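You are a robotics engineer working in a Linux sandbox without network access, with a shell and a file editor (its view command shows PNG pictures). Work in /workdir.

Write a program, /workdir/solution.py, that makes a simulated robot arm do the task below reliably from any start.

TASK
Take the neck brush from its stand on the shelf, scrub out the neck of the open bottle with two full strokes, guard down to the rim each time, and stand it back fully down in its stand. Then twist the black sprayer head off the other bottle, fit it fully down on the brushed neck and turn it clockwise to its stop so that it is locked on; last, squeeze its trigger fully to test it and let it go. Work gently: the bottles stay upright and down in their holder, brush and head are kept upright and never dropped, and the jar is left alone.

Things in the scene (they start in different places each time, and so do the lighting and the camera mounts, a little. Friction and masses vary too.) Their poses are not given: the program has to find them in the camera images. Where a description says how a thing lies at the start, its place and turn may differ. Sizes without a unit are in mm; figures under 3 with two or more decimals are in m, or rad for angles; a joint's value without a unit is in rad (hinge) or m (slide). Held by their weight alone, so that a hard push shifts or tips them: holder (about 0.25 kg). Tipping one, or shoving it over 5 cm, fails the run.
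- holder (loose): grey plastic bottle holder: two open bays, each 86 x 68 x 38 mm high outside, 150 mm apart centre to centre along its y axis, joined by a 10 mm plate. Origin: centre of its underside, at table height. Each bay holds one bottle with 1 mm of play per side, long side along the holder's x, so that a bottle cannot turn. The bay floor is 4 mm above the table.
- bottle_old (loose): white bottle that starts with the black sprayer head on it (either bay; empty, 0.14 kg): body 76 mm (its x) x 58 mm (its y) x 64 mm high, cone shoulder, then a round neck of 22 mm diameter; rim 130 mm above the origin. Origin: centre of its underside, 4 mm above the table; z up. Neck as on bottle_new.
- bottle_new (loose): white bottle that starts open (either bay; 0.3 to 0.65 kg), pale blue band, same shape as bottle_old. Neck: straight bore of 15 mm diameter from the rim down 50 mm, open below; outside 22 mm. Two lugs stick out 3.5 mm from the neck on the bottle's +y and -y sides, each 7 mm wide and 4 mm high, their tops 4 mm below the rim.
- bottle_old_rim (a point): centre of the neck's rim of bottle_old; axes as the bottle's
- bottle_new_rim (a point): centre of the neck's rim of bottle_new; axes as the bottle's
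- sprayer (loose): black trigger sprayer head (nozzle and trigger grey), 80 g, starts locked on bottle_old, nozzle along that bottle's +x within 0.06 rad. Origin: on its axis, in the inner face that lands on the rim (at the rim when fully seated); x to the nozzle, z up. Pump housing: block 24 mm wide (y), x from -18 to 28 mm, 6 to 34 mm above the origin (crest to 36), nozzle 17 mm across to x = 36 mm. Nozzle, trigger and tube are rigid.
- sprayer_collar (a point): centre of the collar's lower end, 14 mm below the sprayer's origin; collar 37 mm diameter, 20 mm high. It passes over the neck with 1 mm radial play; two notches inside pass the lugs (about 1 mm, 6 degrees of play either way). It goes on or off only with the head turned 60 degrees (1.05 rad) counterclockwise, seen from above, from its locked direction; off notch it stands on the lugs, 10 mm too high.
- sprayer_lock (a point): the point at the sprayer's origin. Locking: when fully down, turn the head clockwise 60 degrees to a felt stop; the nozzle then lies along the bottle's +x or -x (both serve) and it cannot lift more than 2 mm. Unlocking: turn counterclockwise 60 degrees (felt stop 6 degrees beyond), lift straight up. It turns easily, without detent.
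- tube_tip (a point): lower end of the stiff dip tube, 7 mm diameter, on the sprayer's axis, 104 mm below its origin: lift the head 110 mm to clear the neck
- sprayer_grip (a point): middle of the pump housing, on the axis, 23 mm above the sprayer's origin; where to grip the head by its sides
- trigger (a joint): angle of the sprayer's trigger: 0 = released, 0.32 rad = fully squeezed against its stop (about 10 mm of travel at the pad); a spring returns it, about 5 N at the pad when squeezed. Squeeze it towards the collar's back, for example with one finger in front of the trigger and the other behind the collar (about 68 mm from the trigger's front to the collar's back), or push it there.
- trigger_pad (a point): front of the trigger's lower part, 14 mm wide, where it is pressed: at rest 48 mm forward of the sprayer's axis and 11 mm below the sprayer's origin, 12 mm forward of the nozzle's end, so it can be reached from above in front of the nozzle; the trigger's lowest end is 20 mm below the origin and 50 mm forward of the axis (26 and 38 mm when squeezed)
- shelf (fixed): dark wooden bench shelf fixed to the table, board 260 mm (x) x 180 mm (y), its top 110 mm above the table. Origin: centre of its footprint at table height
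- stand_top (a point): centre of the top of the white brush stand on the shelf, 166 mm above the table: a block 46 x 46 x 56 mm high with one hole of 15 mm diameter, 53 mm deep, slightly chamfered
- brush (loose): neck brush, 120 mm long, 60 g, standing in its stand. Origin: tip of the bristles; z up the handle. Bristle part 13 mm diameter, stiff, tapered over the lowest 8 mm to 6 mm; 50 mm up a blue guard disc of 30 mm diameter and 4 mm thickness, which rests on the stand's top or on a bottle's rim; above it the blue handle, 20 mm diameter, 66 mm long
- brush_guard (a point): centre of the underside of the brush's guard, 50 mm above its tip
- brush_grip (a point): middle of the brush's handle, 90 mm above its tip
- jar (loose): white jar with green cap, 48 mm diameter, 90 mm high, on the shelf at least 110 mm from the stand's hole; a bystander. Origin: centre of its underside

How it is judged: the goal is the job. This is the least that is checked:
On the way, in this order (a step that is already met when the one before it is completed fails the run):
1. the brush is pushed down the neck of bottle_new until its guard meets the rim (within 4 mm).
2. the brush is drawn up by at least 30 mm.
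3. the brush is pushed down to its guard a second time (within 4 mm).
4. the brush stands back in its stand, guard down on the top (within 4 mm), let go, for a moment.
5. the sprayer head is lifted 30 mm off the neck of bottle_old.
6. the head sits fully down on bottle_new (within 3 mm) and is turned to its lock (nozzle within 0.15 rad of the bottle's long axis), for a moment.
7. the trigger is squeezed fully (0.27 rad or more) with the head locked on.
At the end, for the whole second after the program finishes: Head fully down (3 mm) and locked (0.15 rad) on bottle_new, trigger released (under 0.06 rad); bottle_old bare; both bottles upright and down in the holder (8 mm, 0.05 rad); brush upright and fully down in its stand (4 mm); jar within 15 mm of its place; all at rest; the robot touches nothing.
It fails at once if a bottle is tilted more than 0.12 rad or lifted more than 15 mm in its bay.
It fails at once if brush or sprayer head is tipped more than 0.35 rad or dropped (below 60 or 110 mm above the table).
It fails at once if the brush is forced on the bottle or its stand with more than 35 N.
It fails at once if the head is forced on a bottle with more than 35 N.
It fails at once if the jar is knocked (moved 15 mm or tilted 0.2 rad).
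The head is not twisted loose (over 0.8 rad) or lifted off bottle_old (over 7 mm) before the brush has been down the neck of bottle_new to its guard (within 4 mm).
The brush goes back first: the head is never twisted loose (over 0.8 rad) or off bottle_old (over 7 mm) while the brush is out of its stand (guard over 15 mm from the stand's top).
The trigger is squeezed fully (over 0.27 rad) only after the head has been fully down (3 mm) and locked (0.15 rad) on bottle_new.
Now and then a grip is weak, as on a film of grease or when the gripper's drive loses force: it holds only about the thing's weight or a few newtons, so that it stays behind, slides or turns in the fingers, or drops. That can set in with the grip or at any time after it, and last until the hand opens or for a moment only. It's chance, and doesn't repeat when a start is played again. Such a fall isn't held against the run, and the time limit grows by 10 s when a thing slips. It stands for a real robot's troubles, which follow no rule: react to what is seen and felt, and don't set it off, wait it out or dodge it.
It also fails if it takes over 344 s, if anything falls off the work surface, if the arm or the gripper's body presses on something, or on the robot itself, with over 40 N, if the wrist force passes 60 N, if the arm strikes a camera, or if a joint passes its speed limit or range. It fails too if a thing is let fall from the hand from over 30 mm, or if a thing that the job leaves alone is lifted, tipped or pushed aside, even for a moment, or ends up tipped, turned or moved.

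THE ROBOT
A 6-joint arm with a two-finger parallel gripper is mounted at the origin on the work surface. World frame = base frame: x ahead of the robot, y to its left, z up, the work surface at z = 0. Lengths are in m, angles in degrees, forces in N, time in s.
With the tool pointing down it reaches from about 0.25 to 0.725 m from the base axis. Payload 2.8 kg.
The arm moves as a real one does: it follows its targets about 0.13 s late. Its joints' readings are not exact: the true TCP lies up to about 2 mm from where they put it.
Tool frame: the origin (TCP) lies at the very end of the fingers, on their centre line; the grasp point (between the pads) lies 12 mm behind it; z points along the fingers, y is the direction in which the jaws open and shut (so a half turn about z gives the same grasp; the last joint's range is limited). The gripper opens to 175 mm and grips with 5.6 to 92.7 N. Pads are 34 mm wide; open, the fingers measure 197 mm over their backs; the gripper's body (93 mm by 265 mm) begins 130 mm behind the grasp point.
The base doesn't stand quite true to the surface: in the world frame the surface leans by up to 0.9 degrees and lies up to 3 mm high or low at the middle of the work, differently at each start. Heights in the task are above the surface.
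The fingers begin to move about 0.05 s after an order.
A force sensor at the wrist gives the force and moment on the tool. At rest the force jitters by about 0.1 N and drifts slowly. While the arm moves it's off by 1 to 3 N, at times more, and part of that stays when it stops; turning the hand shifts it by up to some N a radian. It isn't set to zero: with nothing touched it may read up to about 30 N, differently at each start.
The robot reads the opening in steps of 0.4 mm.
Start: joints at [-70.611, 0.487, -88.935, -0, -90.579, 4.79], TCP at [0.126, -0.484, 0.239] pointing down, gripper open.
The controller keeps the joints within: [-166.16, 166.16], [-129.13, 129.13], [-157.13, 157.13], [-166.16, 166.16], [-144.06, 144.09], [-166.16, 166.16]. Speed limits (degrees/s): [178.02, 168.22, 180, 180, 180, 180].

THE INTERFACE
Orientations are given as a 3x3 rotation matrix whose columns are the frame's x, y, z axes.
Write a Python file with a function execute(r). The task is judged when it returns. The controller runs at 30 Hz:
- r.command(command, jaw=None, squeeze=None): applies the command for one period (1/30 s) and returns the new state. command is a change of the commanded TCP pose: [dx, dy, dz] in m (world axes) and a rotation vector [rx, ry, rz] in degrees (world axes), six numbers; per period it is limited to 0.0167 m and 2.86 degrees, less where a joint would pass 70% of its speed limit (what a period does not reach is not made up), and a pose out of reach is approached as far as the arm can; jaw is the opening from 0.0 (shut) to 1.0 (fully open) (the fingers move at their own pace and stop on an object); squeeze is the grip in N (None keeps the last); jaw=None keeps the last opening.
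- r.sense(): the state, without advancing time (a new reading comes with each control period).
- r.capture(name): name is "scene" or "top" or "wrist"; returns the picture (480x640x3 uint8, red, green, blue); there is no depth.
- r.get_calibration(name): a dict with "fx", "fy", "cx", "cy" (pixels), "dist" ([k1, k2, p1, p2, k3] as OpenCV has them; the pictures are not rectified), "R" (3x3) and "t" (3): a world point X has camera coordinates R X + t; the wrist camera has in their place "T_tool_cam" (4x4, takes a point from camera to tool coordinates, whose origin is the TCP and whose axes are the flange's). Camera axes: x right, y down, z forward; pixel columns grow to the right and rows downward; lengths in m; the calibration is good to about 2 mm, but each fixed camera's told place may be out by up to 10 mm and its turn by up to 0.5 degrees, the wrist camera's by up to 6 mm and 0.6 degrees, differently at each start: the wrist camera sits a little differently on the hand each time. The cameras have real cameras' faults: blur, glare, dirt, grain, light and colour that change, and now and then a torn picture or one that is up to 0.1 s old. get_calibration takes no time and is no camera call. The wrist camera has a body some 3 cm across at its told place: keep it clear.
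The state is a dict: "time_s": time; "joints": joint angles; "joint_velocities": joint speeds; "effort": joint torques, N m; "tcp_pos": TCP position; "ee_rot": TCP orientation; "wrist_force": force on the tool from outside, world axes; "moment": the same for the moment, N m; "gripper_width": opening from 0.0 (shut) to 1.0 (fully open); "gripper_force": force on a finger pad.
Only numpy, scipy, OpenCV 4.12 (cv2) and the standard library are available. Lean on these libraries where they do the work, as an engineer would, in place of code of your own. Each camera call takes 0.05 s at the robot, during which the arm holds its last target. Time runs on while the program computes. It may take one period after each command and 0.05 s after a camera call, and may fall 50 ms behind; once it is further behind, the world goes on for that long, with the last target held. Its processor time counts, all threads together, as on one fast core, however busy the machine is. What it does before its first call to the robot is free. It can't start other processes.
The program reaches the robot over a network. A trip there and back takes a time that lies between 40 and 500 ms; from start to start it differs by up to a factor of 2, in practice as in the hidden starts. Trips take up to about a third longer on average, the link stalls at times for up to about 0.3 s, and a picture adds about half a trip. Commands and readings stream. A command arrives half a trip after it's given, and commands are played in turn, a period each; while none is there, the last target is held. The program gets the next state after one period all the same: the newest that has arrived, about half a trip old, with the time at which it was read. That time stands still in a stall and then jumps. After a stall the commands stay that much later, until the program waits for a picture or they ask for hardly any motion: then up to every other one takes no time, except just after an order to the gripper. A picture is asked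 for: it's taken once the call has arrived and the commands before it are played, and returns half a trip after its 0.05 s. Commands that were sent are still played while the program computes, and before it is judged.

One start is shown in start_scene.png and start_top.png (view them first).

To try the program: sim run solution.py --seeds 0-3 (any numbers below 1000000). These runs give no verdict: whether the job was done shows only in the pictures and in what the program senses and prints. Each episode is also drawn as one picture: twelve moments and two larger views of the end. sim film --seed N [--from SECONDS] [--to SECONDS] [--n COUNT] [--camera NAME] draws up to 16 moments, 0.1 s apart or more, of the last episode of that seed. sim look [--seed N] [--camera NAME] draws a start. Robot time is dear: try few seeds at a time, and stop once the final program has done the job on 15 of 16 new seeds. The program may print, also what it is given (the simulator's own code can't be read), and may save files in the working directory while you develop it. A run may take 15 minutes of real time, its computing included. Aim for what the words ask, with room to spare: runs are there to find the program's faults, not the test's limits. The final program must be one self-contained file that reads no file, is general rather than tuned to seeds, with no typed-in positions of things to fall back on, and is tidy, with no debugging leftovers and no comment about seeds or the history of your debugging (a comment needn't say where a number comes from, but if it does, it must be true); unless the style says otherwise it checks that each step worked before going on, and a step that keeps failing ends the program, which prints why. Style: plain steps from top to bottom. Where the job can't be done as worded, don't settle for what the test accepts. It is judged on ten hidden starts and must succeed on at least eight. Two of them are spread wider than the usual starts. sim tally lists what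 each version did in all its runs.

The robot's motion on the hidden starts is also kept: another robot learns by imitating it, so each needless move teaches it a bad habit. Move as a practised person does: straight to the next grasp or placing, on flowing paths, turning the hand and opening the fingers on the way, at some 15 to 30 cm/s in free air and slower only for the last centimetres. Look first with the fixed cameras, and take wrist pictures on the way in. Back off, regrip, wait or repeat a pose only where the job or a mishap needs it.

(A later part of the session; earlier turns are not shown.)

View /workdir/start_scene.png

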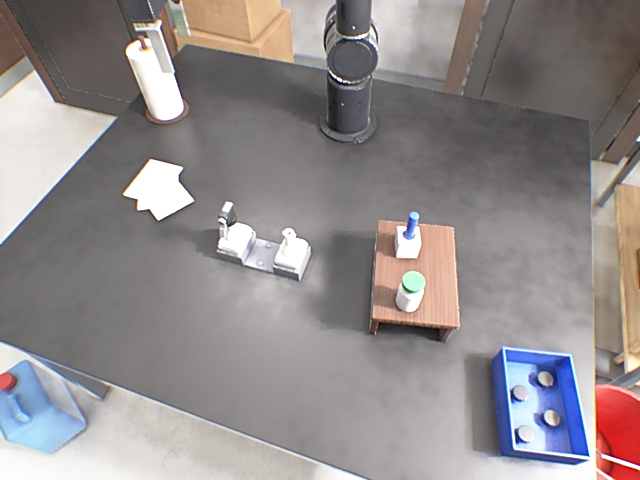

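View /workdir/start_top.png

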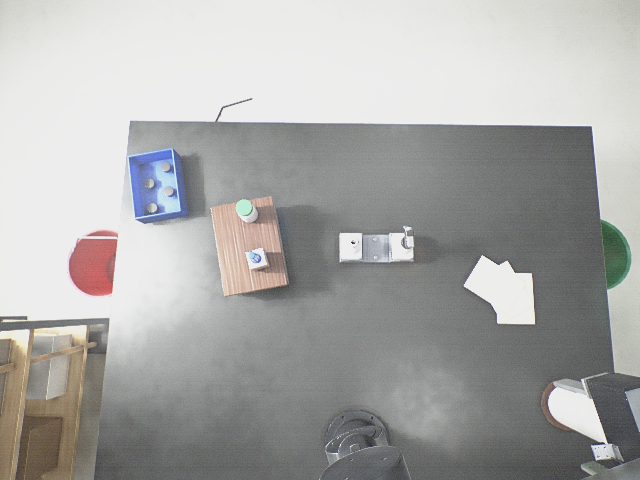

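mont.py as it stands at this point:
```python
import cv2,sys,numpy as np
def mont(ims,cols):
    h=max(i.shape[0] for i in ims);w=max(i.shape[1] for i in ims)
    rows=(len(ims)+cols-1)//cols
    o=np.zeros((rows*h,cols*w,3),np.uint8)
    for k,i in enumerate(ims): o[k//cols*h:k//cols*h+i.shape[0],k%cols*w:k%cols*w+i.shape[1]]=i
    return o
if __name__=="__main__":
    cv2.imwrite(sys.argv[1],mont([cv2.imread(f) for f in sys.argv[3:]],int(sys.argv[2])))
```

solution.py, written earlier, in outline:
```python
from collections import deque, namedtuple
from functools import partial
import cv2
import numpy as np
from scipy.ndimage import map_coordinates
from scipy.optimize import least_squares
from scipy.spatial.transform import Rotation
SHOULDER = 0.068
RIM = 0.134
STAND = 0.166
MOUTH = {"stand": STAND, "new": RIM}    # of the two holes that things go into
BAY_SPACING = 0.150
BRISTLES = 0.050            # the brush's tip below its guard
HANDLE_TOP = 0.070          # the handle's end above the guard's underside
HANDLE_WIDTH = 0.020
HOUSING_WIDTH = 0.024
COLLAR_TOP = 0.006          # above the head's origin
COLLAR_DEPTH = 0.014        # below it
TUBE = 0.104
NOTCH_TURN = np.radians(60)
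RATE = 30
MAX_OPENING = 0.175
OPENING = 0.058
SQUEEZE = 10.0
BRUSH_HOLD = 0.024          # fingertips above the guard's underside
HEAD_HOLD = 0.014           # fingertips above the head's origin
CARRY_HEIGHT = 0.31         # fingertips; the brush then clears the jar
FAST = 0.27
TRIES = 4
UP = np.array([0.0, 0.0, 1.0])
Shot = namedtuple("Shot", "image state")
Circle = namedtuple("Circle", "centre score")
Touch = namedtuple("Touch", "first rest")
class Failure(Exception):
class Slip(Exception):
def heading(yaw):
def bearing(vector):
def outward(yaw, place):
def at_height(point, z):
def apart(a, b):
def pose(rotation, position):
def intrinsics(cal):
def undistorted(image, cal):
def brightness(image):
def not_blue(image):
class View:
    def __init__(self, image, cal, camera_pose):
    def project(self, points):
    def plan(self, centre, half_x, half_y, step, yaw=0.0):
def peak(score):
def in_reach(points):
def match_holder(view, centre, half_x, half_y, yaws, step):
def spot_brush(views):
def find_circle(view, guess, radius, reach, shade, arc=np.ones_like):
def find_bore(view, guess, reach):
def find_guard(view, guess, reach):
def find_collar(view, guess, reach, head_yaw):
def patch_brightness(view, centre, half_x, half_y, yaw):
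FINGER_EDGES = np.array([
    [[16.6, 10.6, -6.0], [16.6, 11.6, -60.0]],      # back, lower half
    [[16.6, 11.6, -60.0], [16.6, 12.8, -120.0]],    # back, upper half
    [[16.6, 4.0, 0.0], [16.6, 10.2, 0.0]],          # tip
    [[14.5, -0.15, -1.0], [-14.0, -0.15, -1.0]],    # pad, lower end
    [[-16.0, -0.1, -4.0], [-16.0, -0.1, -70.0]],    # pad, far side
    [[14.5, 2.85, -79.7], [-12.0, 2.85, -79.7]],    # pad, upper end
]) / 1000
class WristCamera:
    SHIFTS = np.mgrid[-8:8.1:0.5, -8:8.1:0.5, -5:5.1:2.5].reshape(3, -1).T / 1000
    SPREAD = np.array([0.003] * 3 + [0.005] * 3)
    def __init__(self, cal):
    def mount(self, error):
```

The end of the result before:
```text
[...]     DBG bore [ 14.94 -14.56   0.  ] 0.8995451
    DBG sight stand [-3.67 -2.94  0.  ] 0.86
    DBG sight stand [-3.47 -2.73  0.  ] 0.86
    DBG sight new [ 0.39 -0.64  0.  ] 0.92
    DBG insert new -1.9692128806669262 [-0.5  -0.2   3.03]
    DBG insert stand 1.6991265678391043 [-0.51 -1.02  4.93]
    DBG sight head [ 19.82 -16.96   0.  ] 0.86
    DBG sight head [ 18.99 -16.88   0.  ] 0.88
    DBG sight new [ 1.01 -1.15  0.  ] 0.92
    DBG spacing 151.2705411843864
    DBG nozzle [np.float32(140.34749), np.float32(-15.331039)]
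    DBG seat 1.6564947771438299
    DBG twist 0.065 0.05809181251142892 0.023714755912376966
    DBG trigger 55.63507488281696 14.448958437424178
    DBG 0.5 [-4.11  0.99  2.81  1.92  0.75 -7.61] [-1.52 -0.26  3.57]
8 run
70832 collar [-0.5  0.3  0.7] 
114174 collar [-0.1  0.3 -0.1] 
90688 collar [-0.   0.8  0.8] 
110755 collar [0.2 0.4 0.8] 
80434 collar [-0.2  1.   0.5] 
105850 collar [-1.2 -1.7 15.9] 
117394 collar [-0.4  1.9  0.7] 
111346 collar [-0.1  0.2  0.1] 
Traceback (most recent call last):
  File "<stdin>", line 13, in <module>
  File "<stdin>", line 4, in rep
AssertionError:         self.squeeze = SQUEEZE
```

```bash
cd /workdir; python3 plot.py 105850 30 56 m1.png; sim film --seed 15 --from 36 --to 55 --n 12 --camera wrist
```

View /workdir/m1.png

```text
picture: /workdir/pics/part_1_15.png
```

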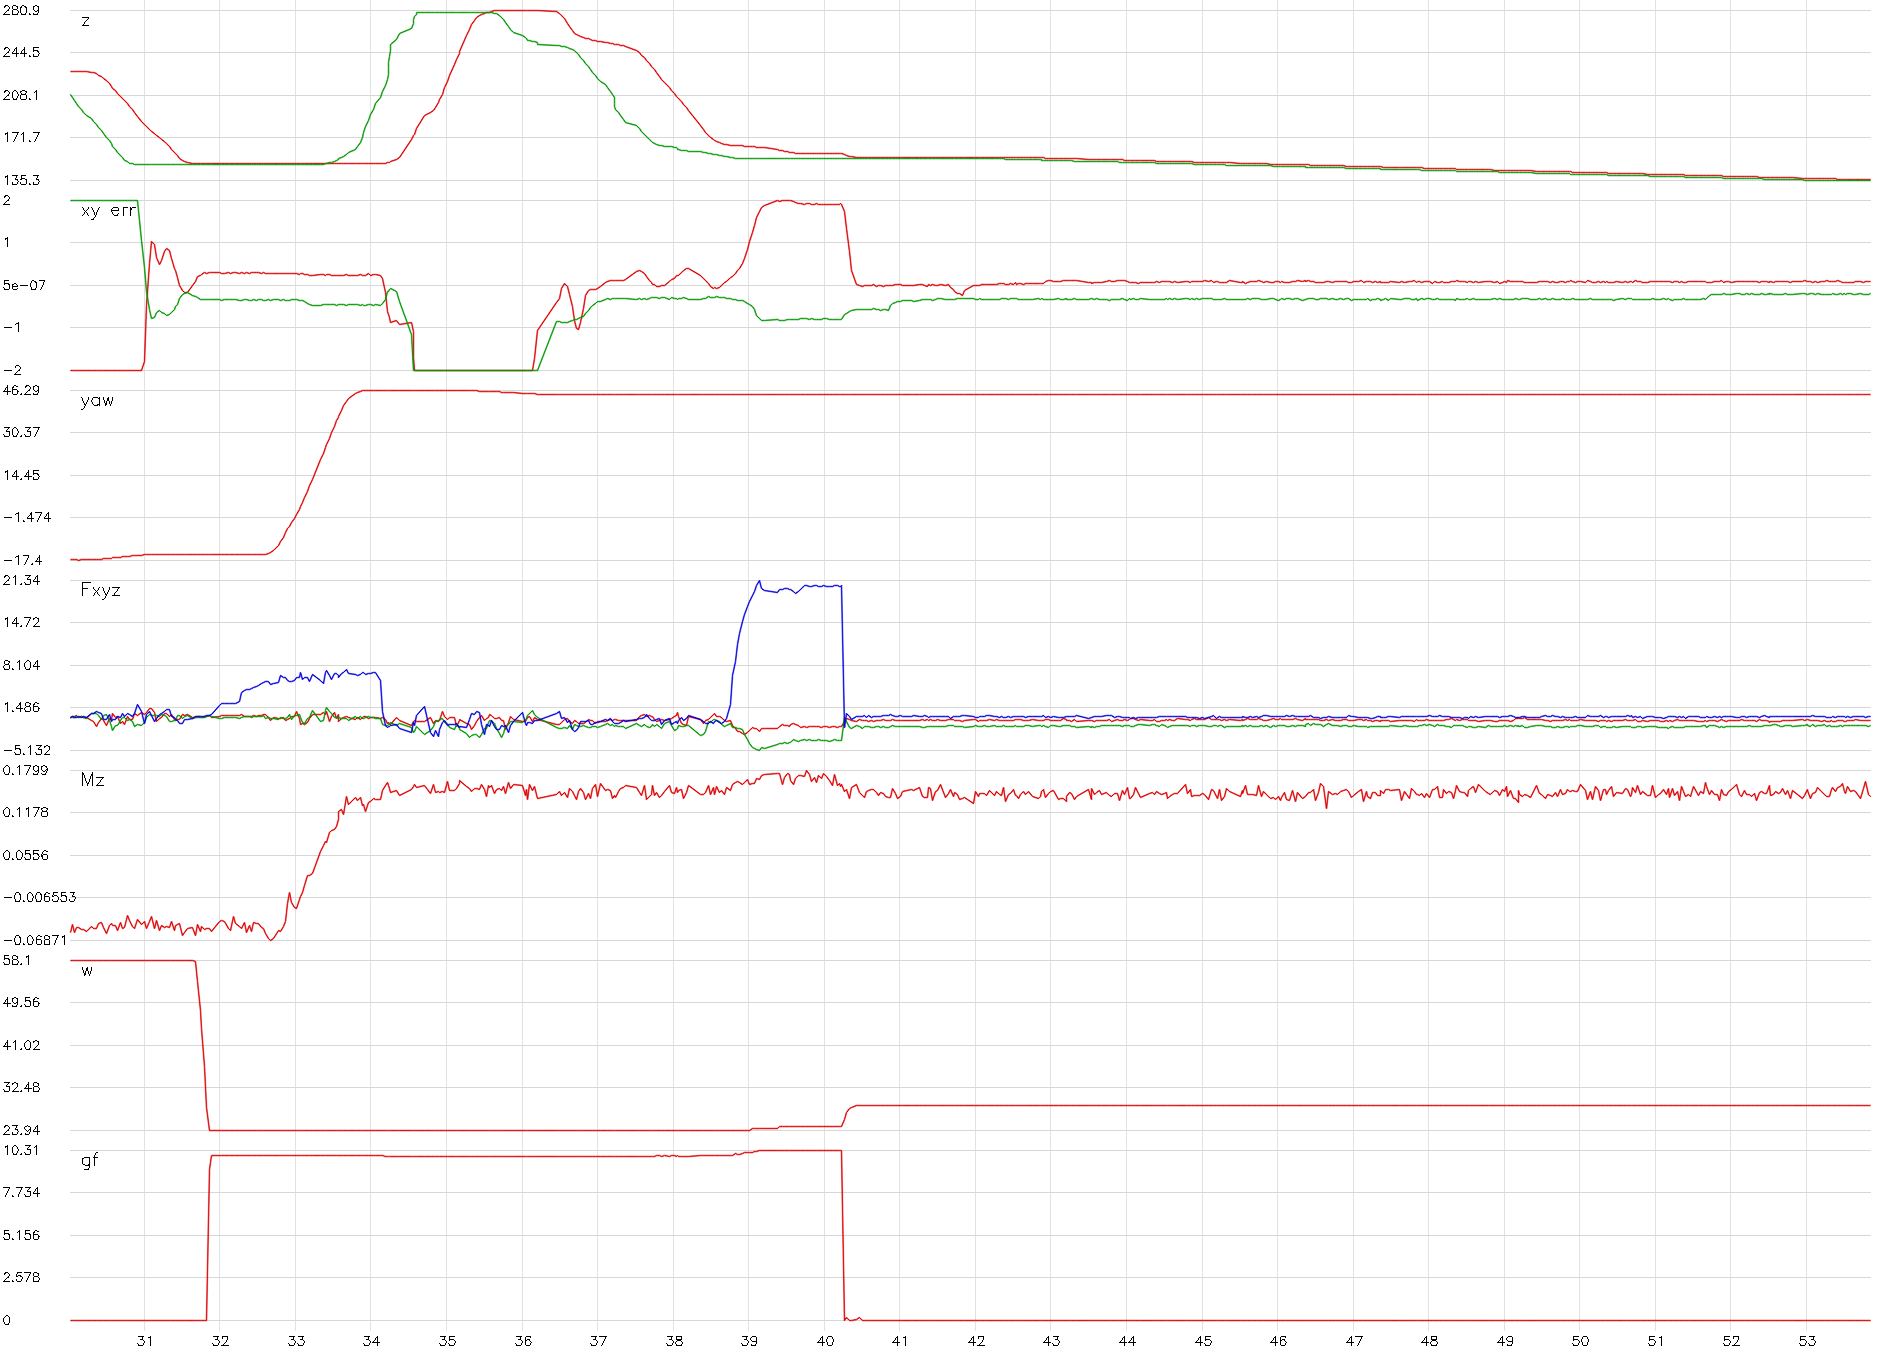

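View /workdir/pics/part_1_15.png

```bash
cd /workdir; cat > v9.py <<'E'
import pickle,sys,glob
from solution import *
from mont import mont
np.set_printoptions(precision=1,suppress=True,linewidth=170)
o=[]
for k in sys.argv[1:]:
    D=pickle.load(open(f'd/r_{k}.pkl','rb')); cal=D['cal']['wrist']; W=[Shot(undistorted(p[1],cal),p[2]) for p in D['pics'] if p[0]=='wrist']
    c=WristCamera(cal)
    for s in W:
        if s.state['gripper_width']>.3: c.calibrate(s)
    L=D['log'];P=np.array([l[3]['tcp_pos'] for l in L]);Wd=np.array([l[3]['gripper_width']*175 for l in L]);gf=np.array([l[3]['gripper_force'] for l in L])
    Q=P[(abs(Wd-20)<1)&(gf>5)]; N=Q[Q[:,2].argmin()].copy(); G=Q[0].copy(); dz=N[2]-Q[Q[:,2]<G[2]+.01][:40,2][8:].min(); N[2]=RIM; G[2]=STAND+.002
    def tri(R):
        A=sum(np.eye(3)-np.outer(d,d) for e,d in R); b=sum((np.eye(3)-np.outer(d,d))@e for e,d in R); return np.linalg.solve(A,b)
    def rays(X,f,ss):
        R=[]
        for s in ss:
            v=c.view(s); ci=f(v,X,.008); d=ci.centre-v.eye; R.append((v.eye,d/np.linalg.norm(d)))
            if f is find_bore:
                pl=v.plan(ci.centre,.016,.016,.0002)[0][...,::-1].astype('u1').copy(); cv2.circle(pl,(80,80),36,(0,0,255),1); o.append(pl)
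        return R
    held=[s for s in W if s.state['gripper_width']<.3]
    B=rays(N,find_bore,[W[0],held[-1],W[-1]]); S=rays(G,find_guard,W[:2])
    print(k,'stand',round(tri(S)[2]*1000-168,1),'rim13',round(tri(B[:2])[2]*1000-134,1),'rim34',round(tri(B[1:])[2]*1000-134,1),'rim14',round(tri(B[::2])[2]*1000-134,1),'touch rim-stand',round(dz*1000+32,1),c.error*1000)
cv2.imwrite('m1.png',mont(o,12))
E
python3 v9.py 92820 119161 78372 98053 52820 99276 75757 94639 61695 113129 70832 114174 90688 110755 80434 105850 117394 111346
```

View /workdir/m1.png

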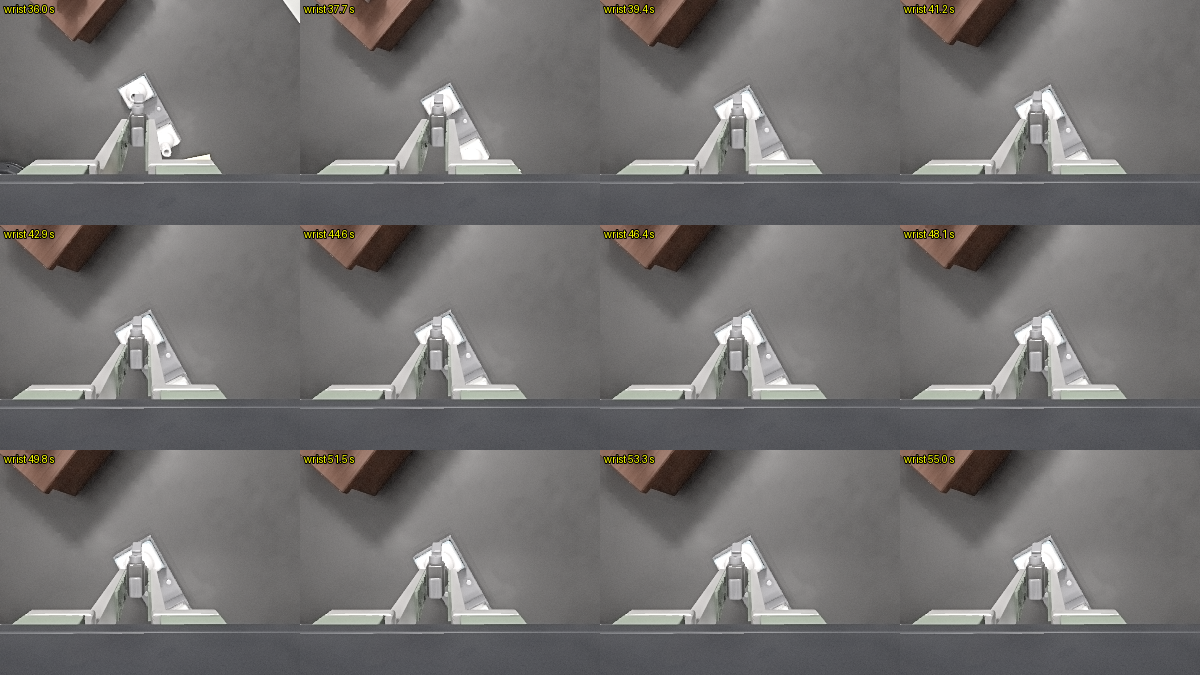

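```text
92820 stand 4.4 rim13 1.5 rim34 -1.0 rim14 -1.8 touch rim-stand 12.3 [  2.1  -2.8   0.3 -10.8   2.    4.1]
119161 stand 2.4 rim13 -1.9 rim34 -4.3 rim14 8.2 touch rim-stand 10.8 [ 1.1  4.2  0.1 -2.6  2.5  3.9]
78372 stand 3.7 rim13 -5.2 rim34 -5.7 rim14 -1.9 touch rim-stand 22.4 [ 4.2 -0.8 -2.   1.4 -1.8 -4.4]
98053 stand -2.7 rim13 -6.7 rim34 -10.2 rim14 -0.4 touch rim-stand 6.1 [-1.7 -0.6  1.1 -5.   4.3 -1.5]
52820 stand 3.7 rim13 1.3 rim34 2.2 rim14 1.6 touch rim-stand 23.4 [-2.5 -0.1 -6.2 -4.   2.8  5. ]
99276 stand 2.7 rim13 -6.3 rim34 -10.2 rim14 -1.5 touch rim-stand 13.8 [-5.3 -1.4 -3.7 -1.   0.3 -1.9]
75757 stand 5.5 rim13 0.2 rim34 0.4 rim14 -0.1 touch rim-stand 17.8 [-0.6 -2.2  3.  -4.5  3.3 -0. ]
94639 stand 3.2 rim13 -0.5 rim34 -1.3 rim14 -2.9 touch rim-stand -1.3 [-1.1  2.5  0.1  1.8  5.   3.3]
61695 stand 3.1 rim13 6.5 rim34 -1.5 rim14 -1.2 touch rim-stand 5.6 [ 0.3  2.3  0.1  2.9  2.4 -6.8]
113129 stand 1.3 rim13 -1.4 rim34 -2.0 rim14 -1.9 touch rim-stand 16.4 [-0.1 -1.6  0.6  1.8 -5.3  1.8]
70832 stand 6.3 rim13 -1.9 rim34 -1.4 rim14 -1.8 touch rim-stand 26.4 [ 3.3  3.2 -3.7 -6.8 -2.8  2.4]
114174 stand -4.4 rim13 -2.2 rim34 -2.5 rim14 -3.2 touch rim-stand 27.3 [ 3.3 -0.5 -3.5  7.1  2.9 -1.3]
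90688 stand 2.3 rim13 2.6 rim34 1.5 rim14 1.7 touch rim-stand 18.7 [-3.1 -0.2  2.3 -5.8  3.4 -2. ]
110755 stand 2.1 rim13 -3.4 rim34 -2.5 rim14 -3.9 touch rim-stand 2.4 [-0.1 -2.6  1.5  3.2 -3.6 -3.5]
80434 stand -1.9 rim13 0.4 rim34 0.6 rim14 -0.3 touch rim-stand 29.1 [ 1.7 -1.9 -0.3 -5.2 -0.2 -1.4]
105850 stand 1.6 rim13 -6.0 rim34 -5.6 rim14 -6.3 touch rim-stand 4.3 [-2.5  5.   2.1 -5.1  8.6 -0.7]
117394 stand 3.7 rim13 0.1 rim34 2.4 rim14 0.4 touch rim-stand 21.7 [ 1.7  1.7  1.6  2.6  5.  -0.1]
111346 stand 7.8 rim13 -2.1 rim34 -2.4 rim14 -2.5 touch rim-stand 19.3 [-4.   1.1  2.7  2.4  0.5 -7. ]
```

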